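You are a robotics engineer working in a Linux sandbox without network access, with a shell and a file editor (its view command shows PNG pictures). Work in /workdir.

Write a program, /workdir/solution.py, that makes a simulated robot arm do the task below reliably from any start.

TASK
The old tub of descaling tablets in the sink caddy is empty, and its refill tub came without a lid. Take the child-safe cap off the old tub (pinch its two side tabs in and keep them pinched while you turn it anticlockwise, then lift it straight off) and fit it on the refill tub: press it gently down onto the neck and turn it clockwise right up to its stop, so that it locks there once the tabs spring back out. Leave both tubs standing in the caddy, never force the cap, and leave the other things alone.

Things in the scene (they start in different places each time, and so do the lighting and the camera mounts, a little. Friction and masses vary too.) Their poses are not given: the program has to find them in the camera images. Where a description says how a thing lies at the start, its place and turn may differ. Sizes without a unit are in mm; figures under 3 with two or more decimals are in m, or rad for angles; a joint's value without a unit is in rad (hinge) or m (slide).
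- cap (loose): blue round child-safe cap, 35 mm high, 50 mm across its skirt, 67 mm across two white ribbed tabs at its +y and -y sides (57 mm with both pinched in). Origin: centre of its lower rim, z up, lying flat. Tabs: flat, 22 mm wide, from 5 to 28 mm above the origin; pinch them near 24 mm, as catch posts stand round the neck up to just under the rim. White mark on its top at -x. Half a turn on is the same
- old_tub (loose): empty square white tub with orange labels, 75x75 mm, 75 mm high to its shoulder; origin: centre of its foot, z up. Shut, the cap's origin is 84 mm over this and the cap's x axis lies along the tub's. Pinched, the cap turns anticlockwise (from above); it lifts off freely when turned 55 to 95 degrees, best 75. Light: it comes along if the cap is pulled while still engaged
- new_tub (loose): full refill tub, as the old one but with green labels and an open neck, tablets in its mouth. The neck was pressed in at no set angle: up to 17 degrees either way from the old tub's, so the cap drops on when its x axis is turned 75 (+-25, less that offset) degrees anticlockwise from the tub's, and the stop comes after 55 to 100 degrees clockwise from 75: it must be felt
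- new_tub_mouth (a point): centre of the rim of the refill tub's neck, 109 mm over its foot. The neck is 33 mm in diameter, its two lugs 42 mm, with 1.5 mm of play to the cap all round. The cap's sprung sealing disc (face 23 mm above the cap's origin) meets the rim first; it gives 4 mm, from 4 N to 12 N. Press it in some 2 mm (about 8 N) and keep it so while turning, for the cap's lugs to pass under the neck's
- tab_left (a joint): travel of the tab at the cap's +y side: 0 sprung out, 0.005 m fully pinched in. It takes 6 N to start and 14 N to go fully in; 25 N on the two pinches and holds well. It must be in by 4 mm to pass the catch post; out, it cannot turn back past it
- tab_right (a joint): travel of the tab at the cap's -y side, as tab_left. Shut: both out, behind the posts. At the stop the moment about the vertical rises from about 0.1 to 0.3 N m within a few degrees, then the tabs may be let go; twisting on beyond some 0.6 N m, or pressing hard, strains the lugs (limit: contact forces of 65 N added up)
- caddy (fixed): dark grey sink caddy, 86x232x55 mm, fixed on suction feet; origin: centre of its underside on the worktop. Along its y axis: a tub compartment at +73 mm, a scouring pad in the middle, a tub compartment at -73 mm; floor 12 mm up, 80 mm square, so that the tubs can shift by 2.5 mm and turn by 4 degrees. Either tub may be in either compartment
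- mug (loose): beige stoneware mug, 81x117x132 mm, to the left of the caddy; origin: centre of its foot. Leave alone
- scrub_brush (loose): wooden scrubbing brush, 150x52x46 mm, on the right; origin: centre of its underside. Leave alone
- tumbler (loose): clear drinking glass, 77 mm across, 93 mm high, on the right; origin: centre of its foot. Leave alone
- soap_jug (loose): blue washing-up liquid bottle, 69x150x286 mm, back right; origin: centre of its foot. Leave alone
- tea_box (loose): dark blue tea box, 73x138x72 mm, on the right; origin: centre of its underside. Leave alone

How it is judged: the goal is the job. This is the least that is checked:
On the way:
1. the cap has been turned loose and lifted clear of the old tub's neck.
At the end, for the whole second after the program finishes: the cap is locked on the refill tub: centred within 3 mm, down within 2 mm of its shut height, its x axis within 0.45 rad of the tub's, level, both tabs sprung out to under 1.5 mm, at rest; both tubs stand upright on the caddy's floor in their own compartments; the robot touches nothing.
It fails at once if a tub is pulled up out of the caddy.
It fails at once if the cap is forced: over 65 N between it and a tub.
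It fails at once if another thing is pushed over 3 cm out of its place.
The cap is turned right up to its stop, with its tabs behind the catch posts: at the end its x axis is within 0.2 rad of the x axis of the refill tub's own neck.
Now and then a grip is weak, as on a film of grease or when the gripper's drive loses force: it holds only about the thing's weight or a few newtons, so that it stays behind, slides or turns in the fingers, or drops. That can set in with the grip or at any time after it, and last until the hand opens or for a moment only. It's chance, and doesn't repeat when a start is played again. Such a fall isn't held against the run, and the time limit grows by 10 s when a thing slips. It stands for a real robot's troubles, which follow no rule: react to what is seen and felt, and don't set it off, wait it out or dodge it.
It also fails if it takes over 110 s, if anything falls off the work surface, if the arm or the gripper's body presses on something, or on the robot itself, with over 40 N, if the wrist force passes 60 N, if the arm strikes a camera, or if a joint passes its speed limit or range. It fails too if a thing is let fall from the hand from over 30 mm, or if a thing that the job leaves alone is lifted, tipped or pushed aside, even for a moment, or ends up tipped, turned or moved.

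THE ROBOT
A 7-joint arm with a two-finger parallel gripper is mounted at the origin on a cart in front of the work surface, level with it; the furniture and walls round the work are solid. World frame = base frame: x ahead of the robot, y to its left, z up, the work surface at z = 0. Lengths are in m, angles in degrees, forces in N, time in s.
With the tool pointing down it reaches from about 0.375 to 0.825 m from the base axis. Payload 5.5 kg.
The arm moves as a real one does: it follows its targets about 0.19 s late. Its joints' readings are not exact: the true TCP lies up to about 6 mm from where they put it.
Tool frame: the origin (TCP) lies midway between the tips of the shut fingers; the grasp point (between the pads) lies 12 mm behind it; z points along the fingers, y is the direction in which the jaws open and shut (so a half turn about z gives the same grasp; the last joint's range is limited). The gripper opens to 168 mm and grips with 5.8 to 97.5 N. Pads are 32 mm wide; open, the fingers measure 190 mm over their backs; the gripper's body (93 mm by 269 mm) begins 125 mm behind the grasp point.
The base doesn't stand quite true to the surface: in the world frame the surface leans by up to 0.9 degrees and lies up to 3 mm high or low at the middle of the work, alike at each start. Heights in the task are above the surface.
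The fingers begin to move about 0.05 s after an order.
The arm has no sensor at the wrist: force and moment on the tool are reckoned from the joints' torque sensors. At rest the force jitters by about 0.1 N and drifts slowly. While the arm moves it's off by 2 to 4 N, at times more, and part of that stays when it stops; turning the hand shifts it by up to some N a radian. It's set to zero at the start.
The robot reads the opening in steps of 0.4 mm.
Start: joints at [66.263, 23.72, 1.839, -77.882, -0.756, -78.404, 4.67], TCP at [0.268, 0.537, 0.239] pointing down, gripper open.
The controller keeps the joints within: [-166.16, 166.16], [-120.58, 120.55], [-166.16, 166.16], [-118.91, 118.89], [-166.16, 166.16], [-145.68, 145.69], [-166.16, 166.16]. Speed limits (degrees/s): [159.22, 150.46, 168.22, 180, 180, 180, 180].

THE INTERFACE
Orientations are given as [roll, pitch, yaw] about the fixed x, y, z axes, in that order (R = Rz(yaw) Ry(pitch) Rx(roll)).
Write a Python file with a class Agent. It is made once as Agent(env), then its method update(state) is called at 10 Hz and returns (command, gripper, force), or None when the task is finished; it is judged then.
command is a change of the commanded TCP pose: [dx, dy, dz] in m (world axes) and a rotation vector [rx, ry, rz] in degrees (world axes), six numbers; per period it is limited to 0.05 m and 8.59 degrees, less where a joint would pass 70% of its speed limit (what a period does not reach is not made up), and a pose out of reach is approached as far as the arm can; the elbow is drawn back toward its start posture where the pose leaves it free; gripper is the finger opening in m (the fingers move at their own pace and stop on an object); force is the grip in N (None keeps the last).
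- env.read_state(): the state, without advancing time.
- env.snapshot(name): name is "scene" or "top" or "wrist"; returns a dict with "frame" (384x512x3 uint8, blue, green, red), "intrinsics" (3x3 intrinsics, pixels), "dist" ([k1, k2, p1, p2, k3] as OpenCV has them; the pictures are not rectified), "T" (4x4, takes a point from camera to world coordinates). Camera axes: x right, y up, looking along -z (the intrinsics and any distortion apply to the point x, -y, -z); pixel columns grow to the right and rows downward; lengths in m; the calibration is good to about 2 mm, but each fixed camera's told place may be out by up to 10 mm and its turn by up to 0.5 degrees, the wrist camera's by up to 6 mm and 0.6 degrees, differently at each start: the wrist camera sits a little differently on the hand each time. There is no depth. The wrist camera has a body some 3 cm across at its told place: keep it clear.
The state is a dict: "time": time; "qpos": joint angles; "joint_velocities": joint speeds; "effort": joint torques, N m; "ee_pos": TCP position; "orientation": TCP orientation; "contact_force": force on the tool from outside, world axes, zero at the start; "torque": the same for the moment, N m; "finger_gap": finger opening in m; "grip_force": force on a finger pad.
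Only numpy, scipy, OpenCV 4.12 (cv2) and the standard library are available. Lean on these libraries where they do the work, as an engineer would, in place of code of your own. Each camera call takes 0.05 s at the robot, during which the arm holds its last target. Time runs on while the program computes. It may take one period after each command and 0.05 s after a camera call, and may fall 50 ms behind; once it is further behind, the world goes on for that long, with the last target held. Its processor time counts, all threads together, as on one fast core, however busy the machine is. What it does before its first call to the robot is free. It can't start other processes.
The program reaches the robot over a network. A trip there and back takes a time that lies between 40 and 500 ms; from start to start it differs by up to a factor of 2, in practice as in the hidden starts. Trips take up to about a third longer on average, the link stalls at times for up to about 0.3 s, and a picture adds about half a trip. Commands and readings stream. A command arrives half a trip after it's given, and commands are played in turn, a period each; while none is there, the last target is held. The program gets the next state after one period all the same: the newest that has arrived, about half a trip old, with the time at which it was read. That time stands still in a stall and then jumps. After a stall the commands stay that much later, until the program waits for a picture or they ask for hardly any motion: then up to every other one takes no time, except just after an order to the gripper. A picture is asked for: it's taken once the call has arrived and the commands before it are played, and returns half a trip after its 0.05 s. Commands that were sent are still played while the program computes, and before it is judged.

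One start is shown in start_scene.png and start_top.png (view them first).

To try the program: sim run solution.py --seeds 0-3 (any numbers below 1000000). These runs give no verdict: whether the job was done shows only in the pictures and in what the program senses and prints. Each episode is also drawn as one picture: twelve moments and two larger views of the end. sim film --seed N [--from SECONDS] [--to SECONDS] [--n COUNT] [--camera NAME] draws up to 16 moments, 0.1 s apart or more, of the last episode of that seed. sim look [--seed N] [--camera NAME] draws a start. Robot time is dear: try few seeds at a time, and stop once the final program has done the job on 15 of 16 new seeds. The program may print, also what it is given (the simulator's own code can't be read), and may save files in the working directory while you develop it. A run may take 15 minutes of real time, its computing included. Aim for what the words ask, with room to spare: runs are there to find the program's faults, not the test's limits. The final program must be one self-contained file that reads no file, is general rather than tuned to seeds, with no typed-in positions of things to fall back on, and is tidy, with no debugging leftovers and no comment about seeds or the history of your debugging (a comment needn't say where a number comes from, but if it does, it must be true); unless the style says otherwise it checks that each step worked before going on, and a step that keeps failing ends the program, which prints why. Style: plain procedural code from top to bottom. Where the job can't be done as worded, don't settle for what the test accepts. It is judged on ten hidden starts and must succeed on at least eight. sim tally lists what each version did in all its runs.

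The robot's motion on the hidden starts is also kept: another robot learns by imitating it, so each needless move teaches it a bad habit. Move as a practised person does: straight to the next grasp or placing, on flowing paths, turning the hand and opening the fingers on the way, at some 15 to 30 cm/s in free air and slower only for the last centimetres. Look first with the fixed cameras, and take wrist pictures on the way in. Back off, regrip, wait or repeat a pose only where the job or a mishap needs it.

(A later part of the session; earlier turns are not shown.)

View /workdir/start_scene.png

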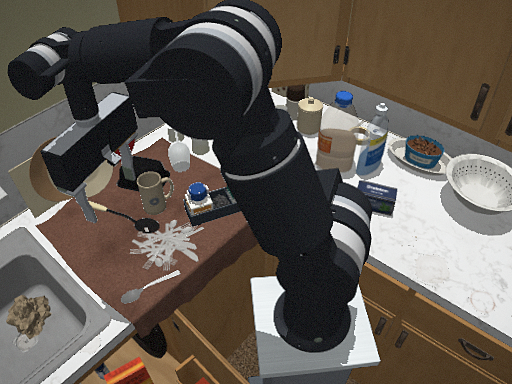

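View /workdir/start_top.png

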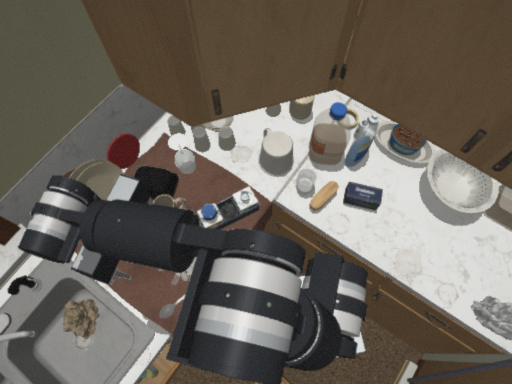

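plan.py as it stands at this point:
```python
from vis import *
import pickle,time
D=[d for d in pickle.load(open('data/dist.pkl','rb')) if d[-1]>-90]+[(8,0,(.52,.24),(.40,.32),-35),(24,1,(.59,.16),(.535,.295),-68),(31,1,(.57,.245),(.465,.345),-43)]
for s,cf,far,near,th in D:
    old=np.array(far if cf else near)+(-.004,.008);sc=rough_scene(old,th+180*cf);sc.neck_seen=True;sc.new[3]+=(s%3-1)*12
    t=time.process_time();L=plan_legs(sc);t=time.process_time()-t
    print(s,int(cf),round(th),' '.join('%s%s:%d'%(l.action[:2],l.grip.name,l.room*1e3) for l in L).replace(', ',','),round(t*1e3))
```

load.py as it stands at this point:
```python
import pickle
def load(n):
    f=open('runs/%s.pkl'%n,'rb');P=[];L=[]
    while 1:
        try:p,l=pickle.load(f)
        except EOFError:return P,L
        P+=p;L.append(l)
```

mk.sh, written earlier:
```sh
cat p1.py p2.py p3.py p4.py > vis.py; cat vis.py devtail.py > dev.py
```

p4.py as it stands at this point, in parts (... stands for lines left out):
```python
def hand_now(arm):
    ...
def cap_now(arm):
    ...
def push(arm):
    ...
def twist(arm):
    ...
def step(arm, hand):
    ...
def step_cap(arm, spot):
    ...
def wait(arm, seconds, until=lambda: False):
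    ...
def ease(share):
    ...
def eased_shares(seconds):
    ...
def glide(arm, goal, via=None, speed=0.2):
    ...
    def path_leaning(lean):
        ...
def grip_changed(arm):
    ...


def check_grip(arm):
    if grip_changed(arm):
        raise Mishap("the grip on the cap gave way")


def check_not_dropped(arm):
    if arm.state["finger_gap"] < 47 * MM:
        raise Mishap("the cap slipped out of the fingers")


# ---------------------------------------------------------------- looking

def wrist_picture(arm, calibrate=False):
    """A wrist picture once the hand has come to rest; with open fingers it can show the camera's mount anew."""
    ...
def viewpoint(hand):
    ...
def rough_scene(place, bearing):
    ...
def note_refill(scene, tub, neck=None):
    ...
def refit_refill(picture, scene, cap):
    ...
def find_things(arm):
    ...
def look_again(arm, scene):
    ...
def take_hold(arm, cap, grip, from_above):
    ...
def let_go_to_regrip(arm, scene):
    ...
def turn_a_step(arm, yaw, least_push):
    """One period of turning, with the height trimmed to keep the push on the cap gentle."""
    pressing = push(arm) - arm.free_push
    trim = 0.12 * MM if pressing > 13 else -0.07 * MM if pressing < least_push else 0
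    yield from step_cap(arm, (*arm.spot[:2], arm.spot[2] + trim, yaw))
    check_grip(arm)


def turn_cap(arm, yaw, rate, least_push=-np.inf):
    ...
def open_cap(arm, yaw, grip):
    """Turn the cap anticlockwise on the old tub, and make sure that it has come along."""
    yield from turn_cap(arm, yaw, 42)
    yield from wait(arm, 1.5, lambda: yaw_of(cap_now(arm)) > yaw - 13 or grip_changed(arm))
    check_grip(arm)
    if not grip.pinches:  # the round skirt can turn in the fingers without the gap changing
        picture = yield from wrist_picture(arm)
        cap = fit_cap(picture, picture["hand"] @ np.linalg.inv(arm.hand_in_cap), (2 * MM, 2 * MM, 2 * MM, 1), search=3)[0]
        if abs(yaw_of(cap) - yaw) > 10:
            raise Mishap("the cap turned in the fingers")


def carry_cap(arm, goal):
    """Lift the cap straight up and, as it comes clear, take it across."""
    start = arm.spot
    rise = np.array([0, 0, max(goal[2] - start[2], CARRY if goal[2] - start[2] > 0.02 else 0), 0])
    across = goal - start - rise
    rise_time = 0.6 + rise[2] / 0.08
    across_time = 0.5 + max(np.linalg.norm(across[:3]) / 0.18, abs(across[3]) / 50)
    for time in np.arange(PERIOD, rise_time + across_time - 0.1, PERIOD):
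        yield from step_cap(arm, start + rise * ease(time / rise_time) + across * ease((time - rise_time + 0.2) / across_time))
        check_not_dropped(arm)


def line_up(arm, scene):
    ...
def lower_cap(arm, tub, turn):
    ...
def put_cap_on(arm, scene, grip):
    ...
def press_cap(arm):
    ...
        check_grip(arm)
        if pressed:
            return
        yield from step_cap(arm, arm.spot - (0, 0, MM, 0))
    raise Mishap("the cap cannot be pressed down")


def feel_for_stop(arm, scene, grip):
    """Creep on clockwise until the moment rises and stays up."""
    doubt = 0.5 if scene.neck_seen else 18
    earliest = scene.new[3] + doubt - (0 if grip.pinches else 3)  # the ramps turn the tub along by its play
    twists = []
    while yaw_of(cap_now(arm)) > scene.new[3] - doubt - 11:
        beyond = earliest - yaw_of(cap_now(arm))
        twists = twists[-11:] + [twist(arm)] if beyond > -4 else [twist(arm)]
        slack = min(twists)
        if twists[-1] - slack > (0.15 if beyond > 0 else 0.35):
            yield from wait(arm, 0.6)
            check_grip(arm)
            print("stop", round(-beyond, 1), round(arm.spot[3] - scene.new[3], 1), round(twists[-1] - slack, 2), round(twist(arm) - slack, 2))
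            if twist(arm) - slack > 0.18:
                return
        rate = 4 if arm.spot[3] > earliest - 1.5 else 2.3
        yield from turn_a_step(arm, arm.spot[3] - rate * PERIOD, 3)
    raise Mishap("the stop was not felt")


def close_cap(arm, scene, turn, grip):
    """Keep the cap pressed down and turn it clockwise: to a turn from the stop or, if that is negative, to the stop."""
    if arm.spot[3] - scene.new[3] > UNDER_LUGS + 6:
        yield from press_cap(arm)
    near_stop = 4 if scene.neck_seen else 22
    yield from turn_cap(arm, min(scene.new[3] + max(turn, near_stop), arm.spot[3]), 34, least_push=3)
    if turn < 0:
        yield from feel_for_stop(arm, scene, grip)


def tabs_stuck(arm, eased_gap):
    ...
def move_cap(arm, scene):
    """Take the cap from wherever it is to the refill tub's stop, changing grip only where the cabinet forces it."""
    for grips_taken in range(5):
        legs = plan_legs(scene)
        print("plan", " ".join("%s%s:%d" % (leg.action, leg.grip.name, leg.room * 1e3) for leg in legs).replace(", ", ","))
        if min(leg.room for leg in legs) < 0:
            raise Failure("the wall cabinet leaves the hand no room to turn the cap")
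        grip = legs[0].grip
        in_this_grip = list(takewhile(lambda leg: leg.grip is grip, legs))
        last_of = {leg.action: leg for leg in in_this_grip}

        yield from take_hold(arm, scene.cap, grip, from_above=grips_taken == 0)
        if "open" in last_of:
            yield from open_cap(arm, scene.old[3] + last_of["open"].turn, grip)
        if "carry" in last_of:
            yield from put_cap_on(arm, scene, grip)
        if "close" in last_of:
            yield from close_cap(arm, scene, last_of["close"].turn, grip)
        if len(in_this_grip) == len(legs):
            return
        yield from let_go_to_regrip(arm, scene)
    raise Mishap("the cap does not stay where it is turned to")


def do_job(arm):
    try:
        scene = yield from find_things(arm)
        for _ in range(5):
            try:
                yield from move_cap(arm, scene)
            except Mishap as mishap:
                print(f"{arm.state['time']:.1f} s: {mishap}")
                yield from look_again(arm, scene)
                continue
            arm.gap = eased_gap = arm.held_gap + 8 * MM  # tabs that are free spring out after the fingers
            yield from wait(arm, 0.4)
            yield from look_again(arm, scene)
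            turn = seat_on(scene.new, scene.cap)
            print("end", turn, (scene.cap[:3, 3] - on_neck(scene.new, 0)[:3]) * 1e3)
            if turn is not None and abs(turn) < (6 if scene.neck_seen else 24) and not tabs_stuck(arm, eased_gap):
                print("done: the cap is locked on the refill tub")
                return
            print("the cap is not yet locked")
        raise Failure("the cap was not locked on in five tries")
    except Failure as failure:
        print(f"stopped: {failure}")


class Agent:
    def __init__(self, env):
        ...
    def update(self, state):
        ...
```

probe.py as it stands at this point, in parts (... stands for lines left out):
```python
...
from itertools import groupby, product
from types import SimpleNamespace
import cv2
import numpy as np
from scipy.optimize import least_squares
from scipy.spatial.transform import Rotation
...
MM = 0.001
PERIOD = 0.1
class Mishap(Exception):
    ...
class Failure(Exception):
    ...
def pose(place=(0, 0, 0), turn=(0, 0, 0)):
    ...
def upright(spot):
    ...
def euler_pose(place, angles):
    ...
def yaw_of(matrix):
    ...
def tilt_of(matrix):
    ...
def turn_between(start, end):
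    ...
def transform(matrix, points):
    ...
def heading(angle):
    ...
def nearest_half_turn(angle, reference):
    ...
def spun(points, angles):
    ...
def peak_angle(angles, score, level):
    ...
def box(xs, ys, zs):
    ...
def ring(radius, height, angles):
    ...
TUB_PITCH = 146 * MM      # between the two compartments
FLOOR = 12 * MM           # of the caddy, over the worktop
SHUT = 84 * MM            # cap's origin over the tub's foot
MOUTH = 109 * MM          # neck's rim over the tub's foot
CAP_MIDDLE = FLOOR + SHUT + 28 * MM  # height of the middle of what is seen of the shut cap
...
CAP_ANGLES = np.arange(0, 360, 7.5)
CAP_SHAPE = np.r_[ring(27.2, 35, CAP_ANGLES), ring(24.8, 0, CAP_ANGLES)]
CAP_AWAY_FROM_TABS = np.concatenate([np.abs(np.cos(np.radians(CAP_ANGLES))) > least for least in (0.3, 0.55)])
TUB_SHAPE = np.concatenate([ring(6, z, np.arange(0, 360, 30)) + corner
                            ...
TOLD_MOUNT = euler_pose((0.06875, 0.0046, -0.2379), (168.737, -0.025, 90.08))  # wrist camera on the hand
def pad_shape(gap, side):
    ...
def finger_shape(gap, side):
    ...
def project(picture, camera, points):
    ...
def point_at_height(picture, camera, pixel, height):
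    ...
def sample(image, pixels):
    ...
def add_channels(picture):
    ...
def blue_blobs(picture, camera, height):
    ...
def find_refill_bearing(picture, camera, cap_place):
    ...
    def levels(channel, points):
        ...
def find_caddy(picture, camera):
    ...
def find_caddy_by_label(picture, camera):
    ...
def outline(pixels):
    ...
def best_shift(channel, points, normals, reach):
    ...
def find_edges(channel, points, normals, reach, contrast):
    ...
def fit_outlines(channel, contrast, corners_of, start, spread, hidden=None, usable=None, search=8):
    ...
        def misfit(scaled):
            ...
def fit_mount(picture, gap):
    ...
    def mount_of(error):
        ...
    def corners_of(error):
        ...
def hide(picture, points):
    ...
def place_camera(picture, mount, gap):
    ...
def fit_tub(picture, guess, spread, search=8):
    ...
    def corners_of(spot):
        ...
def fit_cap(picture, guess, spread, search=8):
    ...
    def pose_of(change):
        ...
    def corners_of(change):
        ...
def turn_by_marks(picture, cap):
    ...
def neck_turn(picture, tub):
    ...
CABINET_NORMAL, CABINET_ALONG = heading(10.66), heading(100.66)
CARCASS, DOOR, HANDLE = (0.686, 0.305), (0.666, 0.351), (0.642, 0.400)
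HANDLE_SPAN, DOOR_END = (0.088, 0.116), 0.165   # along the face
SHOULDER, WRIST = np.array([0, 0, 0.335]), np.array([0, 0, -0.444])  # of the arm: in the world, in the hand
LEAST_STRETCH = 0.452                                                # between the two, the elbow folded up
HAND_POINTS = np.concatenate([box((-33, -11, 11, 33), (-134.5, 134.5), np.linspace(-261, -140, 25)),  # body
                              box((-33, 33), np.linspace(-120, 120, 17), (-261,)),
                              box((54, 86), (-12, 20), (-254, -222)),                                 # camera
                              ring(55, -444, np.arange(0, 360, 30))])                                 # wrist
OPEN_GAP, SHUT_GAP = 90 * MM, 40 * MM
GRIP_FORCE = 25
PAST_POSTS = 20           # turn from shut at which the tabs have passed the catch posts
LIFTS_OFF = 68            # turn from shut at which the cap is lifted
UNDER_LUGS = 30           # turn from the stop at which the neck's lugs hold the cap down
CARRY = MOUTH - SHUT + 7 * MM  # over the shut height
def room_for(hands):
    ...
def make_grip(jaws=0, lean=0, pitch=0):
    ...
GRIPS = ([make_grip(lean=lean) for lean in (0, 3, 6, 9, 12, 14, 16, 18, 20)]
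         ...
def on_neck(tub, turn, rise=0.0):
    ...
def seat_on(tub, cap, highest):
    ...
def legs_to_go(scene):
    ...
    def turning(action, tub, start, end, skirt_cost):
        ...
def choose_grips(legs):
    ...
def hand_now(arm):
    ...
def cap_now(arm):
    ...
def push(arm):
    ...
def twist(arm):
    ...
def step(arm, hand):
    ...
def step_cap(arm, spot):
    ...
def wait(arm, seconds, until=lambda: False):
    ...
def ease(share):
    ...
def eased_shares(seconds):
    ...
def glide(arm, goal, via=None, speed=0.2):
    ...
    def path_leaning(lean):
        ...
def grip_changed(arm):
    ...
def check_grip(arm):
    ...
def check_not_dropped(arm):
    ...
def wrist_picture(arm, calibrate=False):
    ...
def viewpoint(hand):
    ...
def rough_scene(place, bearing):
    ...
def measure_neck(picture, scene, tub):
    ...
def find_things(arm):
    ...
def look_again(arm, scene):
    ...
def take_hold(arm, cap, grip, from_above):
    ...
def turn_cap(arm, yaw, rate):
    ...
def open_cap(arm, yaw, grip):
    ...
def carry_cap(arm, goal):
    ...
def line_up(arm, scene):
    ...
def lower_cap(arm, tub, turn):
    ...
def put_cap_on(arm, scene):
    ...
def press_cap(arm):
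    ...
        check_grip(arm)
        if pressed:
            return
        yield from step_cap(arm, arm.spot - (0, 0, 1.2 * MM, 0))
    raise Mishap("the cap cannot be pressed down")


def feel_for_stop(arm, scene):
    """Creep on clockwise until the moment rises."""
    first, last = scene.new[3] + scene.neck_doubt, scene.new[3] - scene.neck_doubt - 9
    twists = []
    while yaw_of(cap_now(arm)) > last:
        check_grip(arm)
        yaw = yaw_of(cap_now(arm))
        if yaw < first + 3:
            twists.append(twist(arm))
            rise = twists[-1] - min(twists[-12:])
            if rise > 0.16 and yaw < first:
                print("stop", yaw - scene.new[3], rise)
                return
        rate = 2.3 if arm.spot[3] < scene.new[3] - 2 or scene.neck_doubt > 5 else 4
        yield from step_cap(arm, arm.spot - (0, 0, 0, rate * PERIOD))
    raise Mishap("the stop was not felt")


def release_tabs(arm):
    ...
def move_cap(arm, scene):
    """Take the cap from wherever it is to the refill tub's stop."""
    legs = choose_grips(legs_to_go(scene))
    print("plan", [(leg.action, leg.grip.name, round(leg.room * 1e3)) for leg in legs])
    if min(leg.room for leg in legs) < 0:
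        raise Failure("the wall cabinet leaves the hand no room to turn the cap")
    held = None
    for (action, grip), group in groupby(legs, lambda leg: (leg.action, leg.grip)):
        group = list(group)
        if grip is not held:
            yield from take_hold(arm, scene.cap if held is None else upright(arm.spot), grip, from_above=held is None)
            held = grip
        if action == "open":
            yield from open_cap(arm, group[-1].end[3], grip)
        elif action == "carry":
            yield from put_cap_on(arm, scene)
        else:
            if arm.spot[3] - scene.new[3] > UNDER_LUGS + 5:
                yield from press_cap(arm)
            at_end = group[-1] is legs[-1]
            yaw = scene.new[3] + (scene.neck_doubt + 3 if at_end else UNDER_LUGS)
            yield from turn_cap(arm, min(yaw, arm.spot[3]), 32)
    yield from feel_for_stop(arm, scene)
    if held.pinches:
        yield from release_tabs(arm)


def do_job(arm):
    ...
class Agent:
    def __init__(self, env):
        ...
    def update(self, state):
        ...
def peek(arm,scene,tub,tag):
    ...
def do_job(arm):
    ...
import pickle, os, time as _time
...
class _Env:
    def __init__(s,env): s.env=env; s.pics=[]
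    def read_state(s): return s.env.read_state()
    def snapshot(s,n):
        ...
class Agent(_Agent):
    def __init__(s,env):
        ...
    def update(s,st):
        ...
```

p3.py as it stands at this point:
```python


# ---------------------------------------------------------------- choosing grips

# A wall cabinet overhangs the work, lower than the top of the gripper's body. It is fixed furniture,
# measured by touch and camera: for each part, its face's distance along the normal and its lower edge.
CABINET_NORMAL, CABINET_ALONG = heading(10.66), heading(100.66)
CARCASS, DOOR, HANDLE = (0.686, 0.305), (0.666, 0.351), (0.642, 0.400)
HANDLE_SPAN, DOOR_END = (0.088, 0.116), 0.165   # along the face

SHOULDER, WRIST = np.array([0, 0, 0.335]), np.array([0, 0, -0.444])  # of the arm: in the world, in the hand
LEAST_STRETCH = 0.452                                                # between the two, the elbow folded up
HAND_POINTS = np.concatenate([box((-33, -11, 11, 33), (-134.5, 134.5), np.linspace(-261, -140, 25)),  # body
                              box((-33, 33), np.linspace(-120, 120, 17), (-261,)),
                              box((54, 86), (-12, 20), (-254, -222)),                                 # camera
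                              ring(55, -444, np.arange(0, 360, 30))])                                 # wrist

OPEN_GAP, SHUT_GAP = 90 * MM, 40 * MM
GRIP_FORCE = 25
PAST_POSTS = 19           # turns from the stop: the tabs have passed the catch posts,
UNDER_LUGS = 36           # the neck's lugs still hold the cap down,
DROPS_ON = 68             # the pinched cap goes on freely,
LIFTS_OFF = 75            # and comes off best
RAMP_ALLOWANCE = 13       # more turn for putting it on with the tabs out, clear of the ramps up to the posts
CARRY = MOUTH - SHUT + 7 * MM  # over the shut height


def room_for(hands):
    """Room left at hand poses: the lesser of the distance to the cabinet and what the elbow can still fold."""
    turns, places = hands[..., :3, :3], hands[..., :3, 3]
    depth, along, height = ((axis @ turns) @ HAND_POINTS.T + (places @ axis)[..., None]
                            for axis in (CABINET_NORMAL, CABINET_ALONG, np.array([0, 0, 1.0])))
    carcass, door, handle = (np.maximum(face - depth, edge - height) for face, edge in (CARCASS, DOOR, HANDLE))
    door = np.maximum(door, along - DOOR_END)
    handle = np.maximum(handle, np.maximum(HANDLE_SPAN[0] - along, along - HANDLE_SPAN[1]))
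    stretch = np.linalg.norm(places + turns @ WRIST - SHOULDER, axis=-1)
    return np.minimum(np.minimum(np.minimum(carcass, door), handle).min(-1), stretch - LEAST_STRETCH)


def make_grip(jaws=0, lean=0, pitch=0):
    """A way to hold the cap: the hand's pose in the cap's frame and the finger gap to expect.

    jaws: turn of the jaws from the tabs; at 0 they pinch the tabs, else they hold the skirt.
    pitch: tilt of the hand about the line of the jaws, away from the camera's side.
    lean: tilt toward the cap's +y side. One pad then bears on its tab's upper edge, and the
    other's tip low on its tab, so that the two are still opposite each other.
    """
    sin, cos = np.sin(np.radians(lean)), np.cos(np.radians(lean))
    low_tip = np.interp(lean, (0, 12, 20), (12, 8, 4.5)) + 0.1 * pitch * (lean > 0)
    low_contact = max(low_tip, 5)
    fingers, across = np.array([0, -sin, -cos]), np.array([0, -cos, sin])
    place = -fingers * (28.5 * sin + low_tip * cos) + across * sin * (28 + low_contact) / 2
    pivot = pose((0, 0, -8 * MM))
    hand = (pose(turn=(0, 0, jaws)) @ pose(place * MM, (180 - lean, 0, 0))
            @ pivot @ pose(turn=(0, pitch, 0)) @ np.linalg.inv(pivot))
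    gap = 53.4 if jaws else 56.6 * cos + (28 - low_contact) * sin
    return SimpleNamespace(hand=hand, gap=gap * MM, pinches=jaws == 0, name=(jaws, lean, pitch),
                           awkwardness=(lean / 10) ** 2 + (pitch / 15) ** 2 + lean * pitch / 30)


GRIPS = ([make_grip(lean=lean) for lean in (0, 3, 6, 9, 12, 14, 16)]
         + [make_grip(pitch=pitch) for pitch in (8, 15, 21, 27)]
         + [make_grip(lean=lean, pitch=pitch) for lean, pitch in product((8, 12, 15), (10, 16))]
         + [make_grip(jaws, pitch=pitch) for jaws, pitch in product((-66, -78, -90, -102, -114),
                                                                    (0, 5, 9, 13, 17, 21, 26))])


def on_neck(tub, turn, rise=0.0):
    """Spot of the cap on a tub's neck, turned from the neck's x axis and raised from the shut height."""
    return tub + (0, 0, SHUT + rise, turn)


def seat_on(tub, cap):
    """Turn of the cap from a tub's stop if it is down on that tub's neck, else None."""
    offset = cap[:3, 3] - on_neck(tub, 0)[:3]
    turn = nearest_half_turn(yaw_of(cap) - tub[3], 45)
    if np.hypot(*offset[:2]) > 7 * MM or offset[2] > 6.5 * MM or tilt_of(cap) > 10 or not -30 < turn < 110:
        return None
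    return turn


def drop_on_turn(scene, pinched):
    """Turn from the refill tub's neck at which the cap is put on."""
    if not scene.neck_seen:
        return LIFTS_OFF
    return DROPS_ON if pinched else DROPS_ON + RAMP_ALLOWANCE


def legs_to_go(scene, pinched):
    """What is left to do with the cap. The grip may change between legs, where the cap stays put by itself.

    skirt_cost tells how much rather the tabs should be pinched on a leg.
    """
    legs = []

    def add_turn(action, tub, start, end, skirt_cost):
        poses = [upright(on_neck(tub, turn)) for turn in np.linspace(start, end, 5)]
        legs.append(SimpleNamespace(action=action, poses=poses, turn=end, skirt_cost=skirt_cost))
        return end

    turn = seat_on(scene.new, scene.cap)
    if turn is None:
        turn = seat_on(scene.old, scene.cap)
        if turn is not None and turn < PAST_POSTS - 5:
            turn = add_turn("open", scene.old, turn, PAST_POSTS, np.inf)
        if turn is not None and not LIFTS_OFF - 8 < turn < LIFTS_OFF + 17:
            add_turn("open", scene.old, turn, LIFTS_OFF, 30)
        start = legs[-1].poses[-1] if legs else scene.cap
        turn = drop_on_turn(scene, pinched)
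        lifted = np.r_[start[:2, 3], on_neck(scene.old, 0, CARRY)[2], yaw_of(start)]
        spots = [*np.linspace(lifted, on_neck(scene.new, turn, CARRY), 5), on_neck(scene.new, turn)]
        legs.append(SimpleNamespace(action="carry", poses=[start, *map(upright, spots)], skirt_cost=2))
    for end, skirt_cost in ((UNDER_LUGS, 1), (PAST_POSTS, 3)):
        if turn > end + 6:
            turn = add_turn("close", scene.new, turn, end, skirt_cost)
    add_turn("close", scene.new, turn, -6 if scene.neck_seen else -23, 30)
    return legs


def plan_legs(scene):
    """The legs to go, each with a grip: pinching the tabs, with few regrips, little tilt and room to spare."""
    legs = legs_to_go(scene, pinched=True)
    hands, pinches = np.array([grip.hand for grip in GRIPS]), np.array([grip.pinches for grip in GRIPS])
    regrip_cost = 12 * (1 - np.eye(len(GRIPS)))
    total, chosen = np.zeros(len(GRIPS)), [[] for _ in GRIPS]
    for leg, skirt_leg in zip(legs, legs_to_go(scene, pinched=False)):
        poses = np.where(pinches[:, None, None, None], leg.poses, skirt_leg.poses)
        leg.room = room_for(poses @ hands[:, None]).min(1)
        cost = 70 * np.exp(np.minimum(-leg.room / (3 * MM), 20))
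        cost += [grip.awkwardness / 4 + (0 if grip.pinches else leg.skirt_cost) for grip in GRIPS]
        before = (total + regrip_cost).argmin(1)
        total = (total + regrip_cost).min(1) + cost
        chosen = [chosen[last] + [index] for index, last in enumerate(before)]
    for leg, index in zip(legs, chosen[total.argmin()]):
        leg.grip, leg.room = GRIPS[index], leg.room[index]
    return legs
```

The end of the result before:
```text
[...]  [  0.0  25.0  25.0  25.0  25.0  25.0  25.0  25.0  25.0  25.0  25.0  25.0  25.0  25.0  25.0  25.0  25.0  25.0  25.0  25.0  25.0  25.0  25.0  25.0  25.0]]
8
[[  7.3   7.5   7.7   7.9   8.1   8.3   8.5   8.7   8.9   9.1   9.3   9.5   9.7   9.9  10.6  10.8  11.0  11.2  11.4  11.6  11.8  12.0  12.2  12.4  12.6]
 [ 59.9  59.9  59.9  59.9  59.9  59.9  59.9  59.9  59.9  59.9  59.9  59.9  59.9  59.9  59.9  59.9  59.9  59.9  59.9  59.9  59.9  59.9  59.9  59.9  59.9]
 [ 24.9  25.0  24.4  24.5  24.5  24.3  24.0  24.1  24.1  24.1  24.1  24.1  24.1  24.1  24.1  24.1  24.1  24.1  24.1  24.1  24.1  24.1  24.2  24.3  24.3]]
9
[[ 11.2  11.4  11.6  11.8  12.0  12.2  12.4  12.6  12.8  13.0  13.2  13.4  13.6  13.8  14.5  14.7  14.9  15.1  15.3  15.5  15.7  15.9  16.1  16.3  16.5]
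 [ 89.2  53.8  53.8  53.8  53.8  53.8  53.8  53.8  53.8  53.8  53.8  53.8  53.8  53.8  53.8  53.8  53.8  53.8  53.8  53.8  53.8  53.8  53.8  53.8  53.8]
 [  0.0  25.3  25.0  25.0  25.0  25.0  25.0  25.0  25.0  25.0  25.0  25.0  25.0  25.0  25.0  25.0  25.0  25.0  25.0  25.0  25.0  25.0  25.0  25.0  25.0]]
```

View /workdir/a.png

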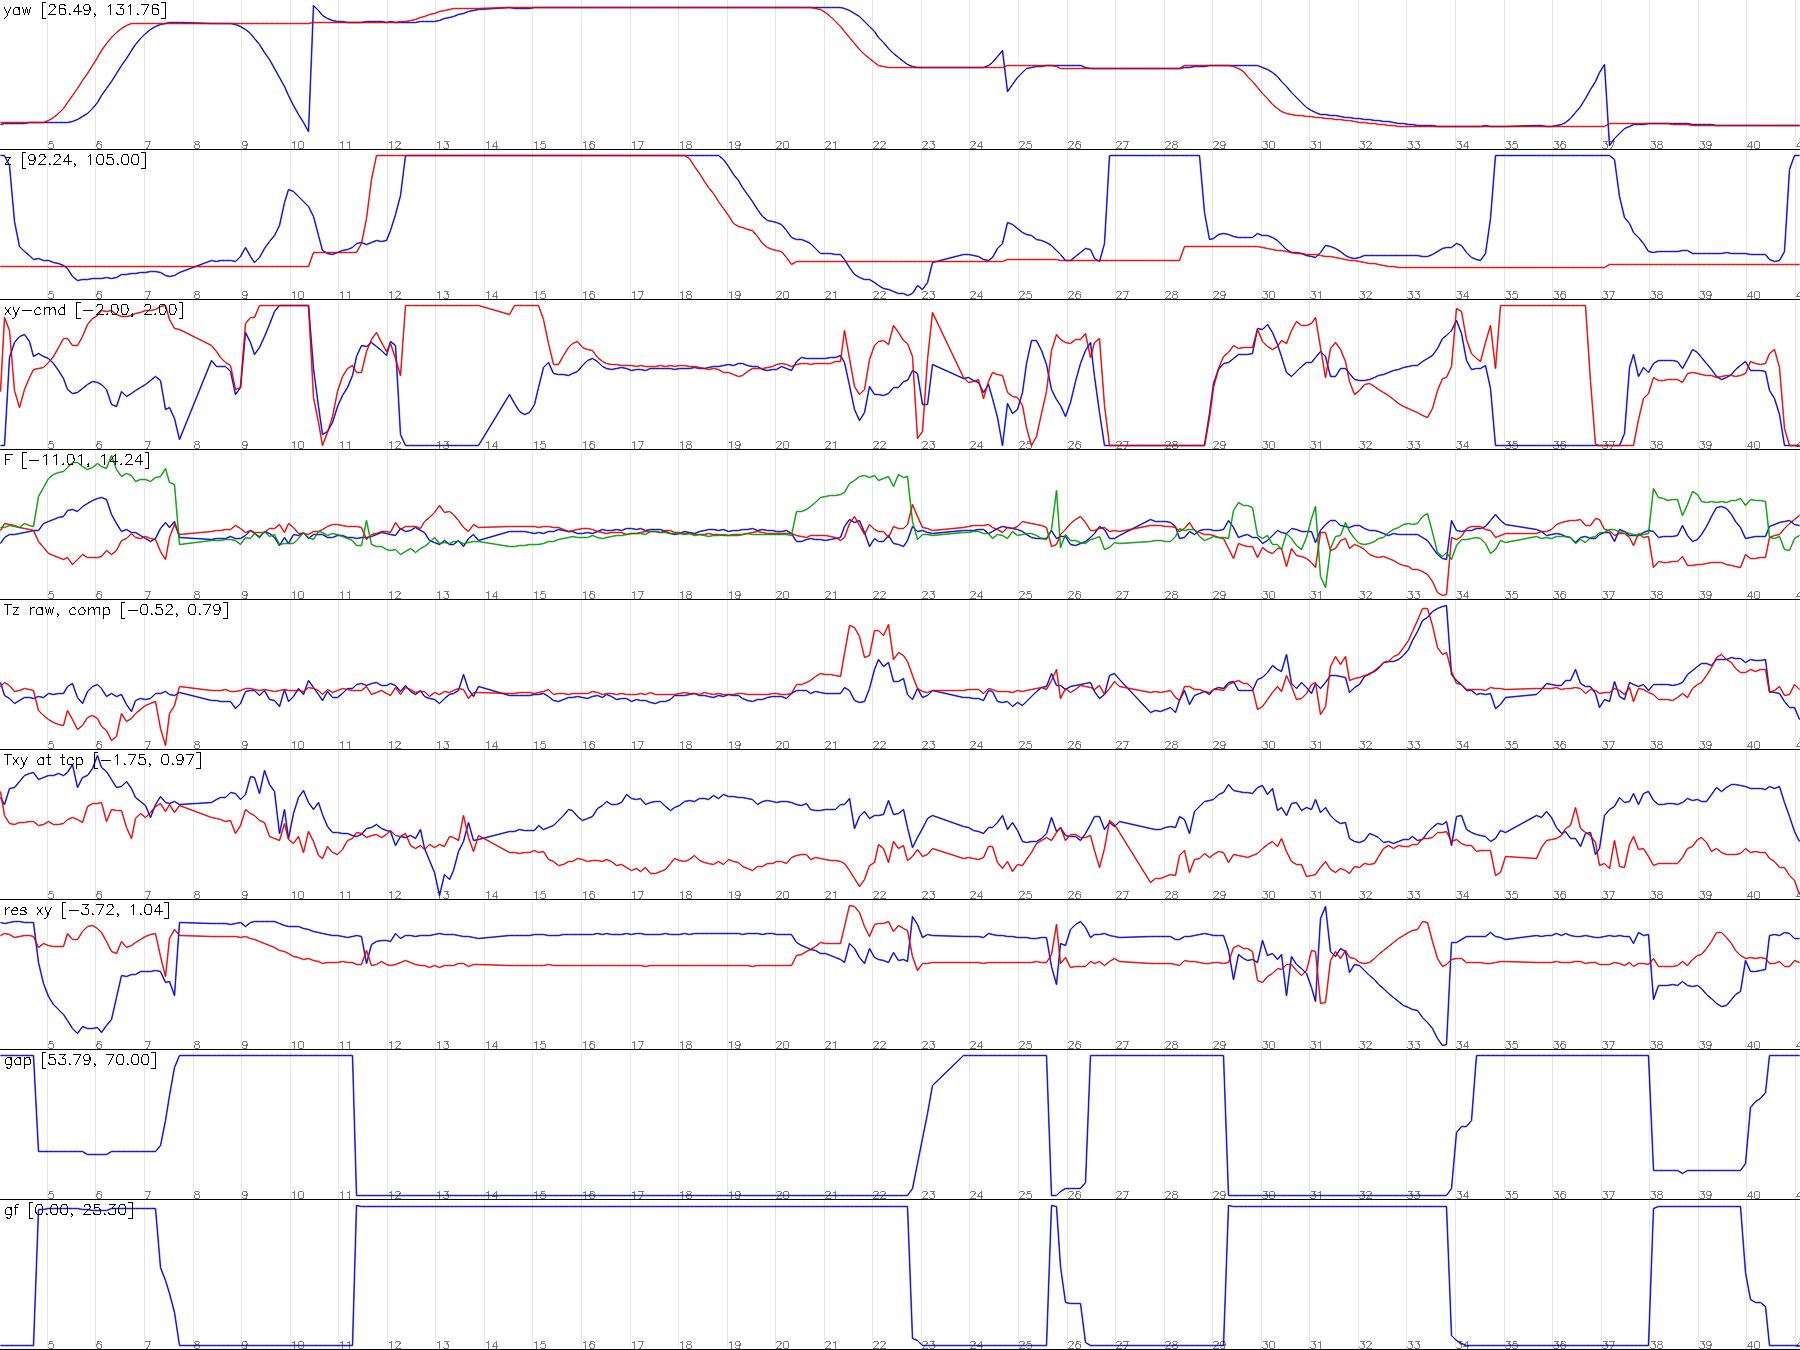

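```bash
cd /workdir && python3 - <<'E'
import re
s=open('p4.py').read()
def rep(a,b):
    global s
    assert s.count(a)==1,(s.count(a),a)
    s=s.replace(a,b)
rep('''    trim = 0.12 * MM if pressing > 13 else -0.07 * MM if pressing < least_push else 0
    yield from step_cap(arm, (*arm.spot[:2], arm.spot[2] + trim, yaw))''','''    trim = 0.15 * MM if pressing > 13 else -0.07 * MM if pressing < least_push else 0
    yield from step_cap(arm, (*arm.spot[:2], arm.spot[2] + trim, yaw))''')
rep('''    yield from turn_cap(arm, yaw, 42)
''','''    arm.spot[2] += min(grip.tilt / 15, 1.3) * MM  # a tilted hand sags as it starts to turn
    yield from turn_cap(arm, yaw, 42)
''')
rep('''def feel_for_stop(arm, scene, grip):''','''def feel_for_stop(arm, scene):''')
rep('''    earliest = scene.new[3] + doubt - (0 if grip.pinches else 3)  # the ramps turn the tub along by its play
''','''    earliest = scene.new[3] + doubt
''')
rep("feel_for_stop(arm, scene, grip)","feel_for_stop(arm, scene)")
rep("def close_cap(arm, scene, turn, grip):","def close_cap(arm, scene, turn):")
rep('''last_of["close"].turn, grip)''','''last_of["close"].turn)''')
rep('''        check_not_dropped(arm)


def line_up''','''        if rise[2] > 20 * MM > arm.spot[2] - start[2]:  # still round the neck, where it is safe to let go
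            check_grip(arm)
        check_not_dropped(arm)


def line_up''')
rep('''        if len(in_this_grip) == len(legs):
            return
''','''        if len(in_this_grip) == len(legs):
            return grip
''')
rep('''                yield from move_cap(arm, scene)
''','''                grip = yield from move_cap(arm, scene)
''')
rep('''            if turn is not None and abs(turn) < (6 if scene.neck_seen else 24) and not tabs_stuck(arm, eased_gap):
''','''            at_stop = turn is not None and abs(turn) < (6 if scene.neck_seen else 24)
            if at_stop and not (grip.pinches and tabs_stuck(arm, eased_gap)):
''')
open('p4.py','w').write(s)
s=open('p3.py').read()
rep("pinches=jaws == 0, name=","pinches=jaws == 0, tilt=np.hypot(lean, pitch), name=")
rep("CARRY = MOUTH - SHUT + 7 * MM ","CARRY = MOUTH - SHUT + 10 * MM ")
open('p3.py','w').write(s)
E
sh mk.sh; python3 plan.py | awk '{m=999; for(i=4;i<NF;i++){split($i,a,":"); if(a[2]+0<m)m=a[2]+0}; if(m<12)print}'
cat > j4.py <<'E'

_step_cap = step_cap
_carry = carry_cap
import os
DROP = float(open('drop.txt').read())
def carry_cap(arm, goal):
    first = not hasattr(arm, 'dropped'); arm.dropped = True
    for k, c in enumerate(_carry(arm, goal)):
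        if first and DROP <= k * PERIOD < DROP + 0.15: c = (c[0], arm.held_gap + 0.014, c[2])
        yield c
E
cat vis.py j4.py devtail.py > probe.py; echo 1.0 > drop.txt; sim run probe.py --seeds 26; echo 1.4 > drop.txt; sim run probe.py --seeds 10
```

```text
1 1 -32 op(0,16,0):7 op(0,16,0):8 ca(-114,0,9):25 cl(0,0,0):62 cl(0,0,0):55 cl(0,0,0):58 51
3 1 -56 op(0,0,21):11 op(-78,0,17):17 ca(-78,0,17):23 cl(0,12,0):22 cl(0,12,0):25 cl(0,12,0):25 49
6 0 -81 op(0,15,10):51 op(0,15,10):19 ca(0,15,10):9 cl(0,15,10):25 cl(0,15,10):38 cl(0,15,10):29 49
7 1 -44 op(0,16,0):8 op(0,16,0):8 ca(-102,0,9):26 cl(0,0,0):44 cl(0,0,0):44 cl(0,0,0):45 49
9 0 -42 op(0,6,0):46 op(0,6,0):27 ca(0,6,0):5 cl(0,6,0):19 cl(0,6,0):22 cl(0,6,0):34 49
27 1 -78 op(0,15,16):32 op(0,15,16):8 ca(0,15,16):6 cl(0,15,16):26 cl(0,15,16):54 cl(0,15,16):64 51
35 0 -35 op(0,12,0):55 op(0,12,0):16 ca(0,12,0):11 cl(0,12,0):8 cl(0,12,0):8 cl(0,12,0):8 50
8 0 -35 op(0,12,0):60 op(0,12,0):18 ca(0,12,0):15 cl(0,12,0):10 cl(0,12,0):10 cl(0,12,0):8 48
31 1 -43 op(0,15,16):10 op(-90,0,17):21 ca(-90,0,17):21 cl(0,0,0):31 cl(0,0,0):31 cl(0,0,0):32 48
seed 26: stopped at 26.39 s: the force at the wrist passed 60 N (26.39 s, 0.07 s of it while the program computed)
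  peaks (forces smoothed over 0.04 s; joint_speed as a share of its limit): {'wrist_N': 98.04, 'joint_speed': 0.35}
  printed:
    log 10
    found [363.7 293.2   8.4  34.3] [448.2 172.9  10.3  47.1] 34.63631159107484 60 119
    plan open(0,0,0):61 open(0,0,0):61 carry(0,0,0):31 close(0,0,0):32 close(0,0,0):32 close(0,0,0):50
    gap 56.7 56.6
    9.4 s: the cap slipped out of the fingers
    plan carry(0,0,0):31 close(0,0,0):32 close(0,0,0):32 close(0,0,0):50
    gap 62.5 56.6
    14.6 s: the fingers stopped 62.5 mm apart, not 56.6 mm
    plan carry(0,0,0):31 close(0,0,0):32 close(0,0,0):32 close(0,0,0):50
    gap 61.4 56.6
    19.0 s: the fingers stopped 61.4 mm apart, not 56.6 mm
    plan carry(0,0,0):31 close(0,0,0):32 close(0,0,0):32 close(0,0,0):50
    gap 58.8 56.6
    23.1 s: the fingers stopped 58.8 mm apart, not 56.6 mm
    plan carry(0,0,0):27 close(0,0,0):32 close(0,0,0):32 close(0,0,0):50
seed 26 drawn, picture: /workdir/pics/film_23_26.png
1 run
seed 10: ran (12.97 s, 0.06 s of it while the program computed)
  peaks (forces smoothed over 0.04 s; joint_speed as a share of its limit): {'wrist_N': 8.99, 'joint_speed': 0.33}
  printed:
    log 11
    found [500.  150.4  11.6  13.2] [469.7 290.9  10.   19.6] 12.131923555579826 63 134
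    plan open(0,9,0):37 open(0,9,0):23 carry(0,9,0):19 close(0,9,0):38 close(0,9,0):38 close(0,9,0):51
    gap 58.1 58.9
    9.8 s: the cap slipped out of the fingers
    stopped: the cap is not to be seen
seed 10 drawn, picture: /workdir/pics/film_24_10.png
1 run
```

View /workdir/pics/film_23_26.png

View /workdir/pics/film_24_10.png

```bash
cd /workdir && python3 - <<'E'
from load import load
import cv2,numpy as np
im=[p['frame'] for p in load('10')[0][2:]]+[p['frame'] for p in load('11')[0][1:]]
im+=[im[0]*0]*(-len(im)%3)
cv2.imwrite('m.png',np.vstack([np.hstack(im[k:k+3]) for k in range(0,len(im),3)]))
E
```

View /workdir/m.png

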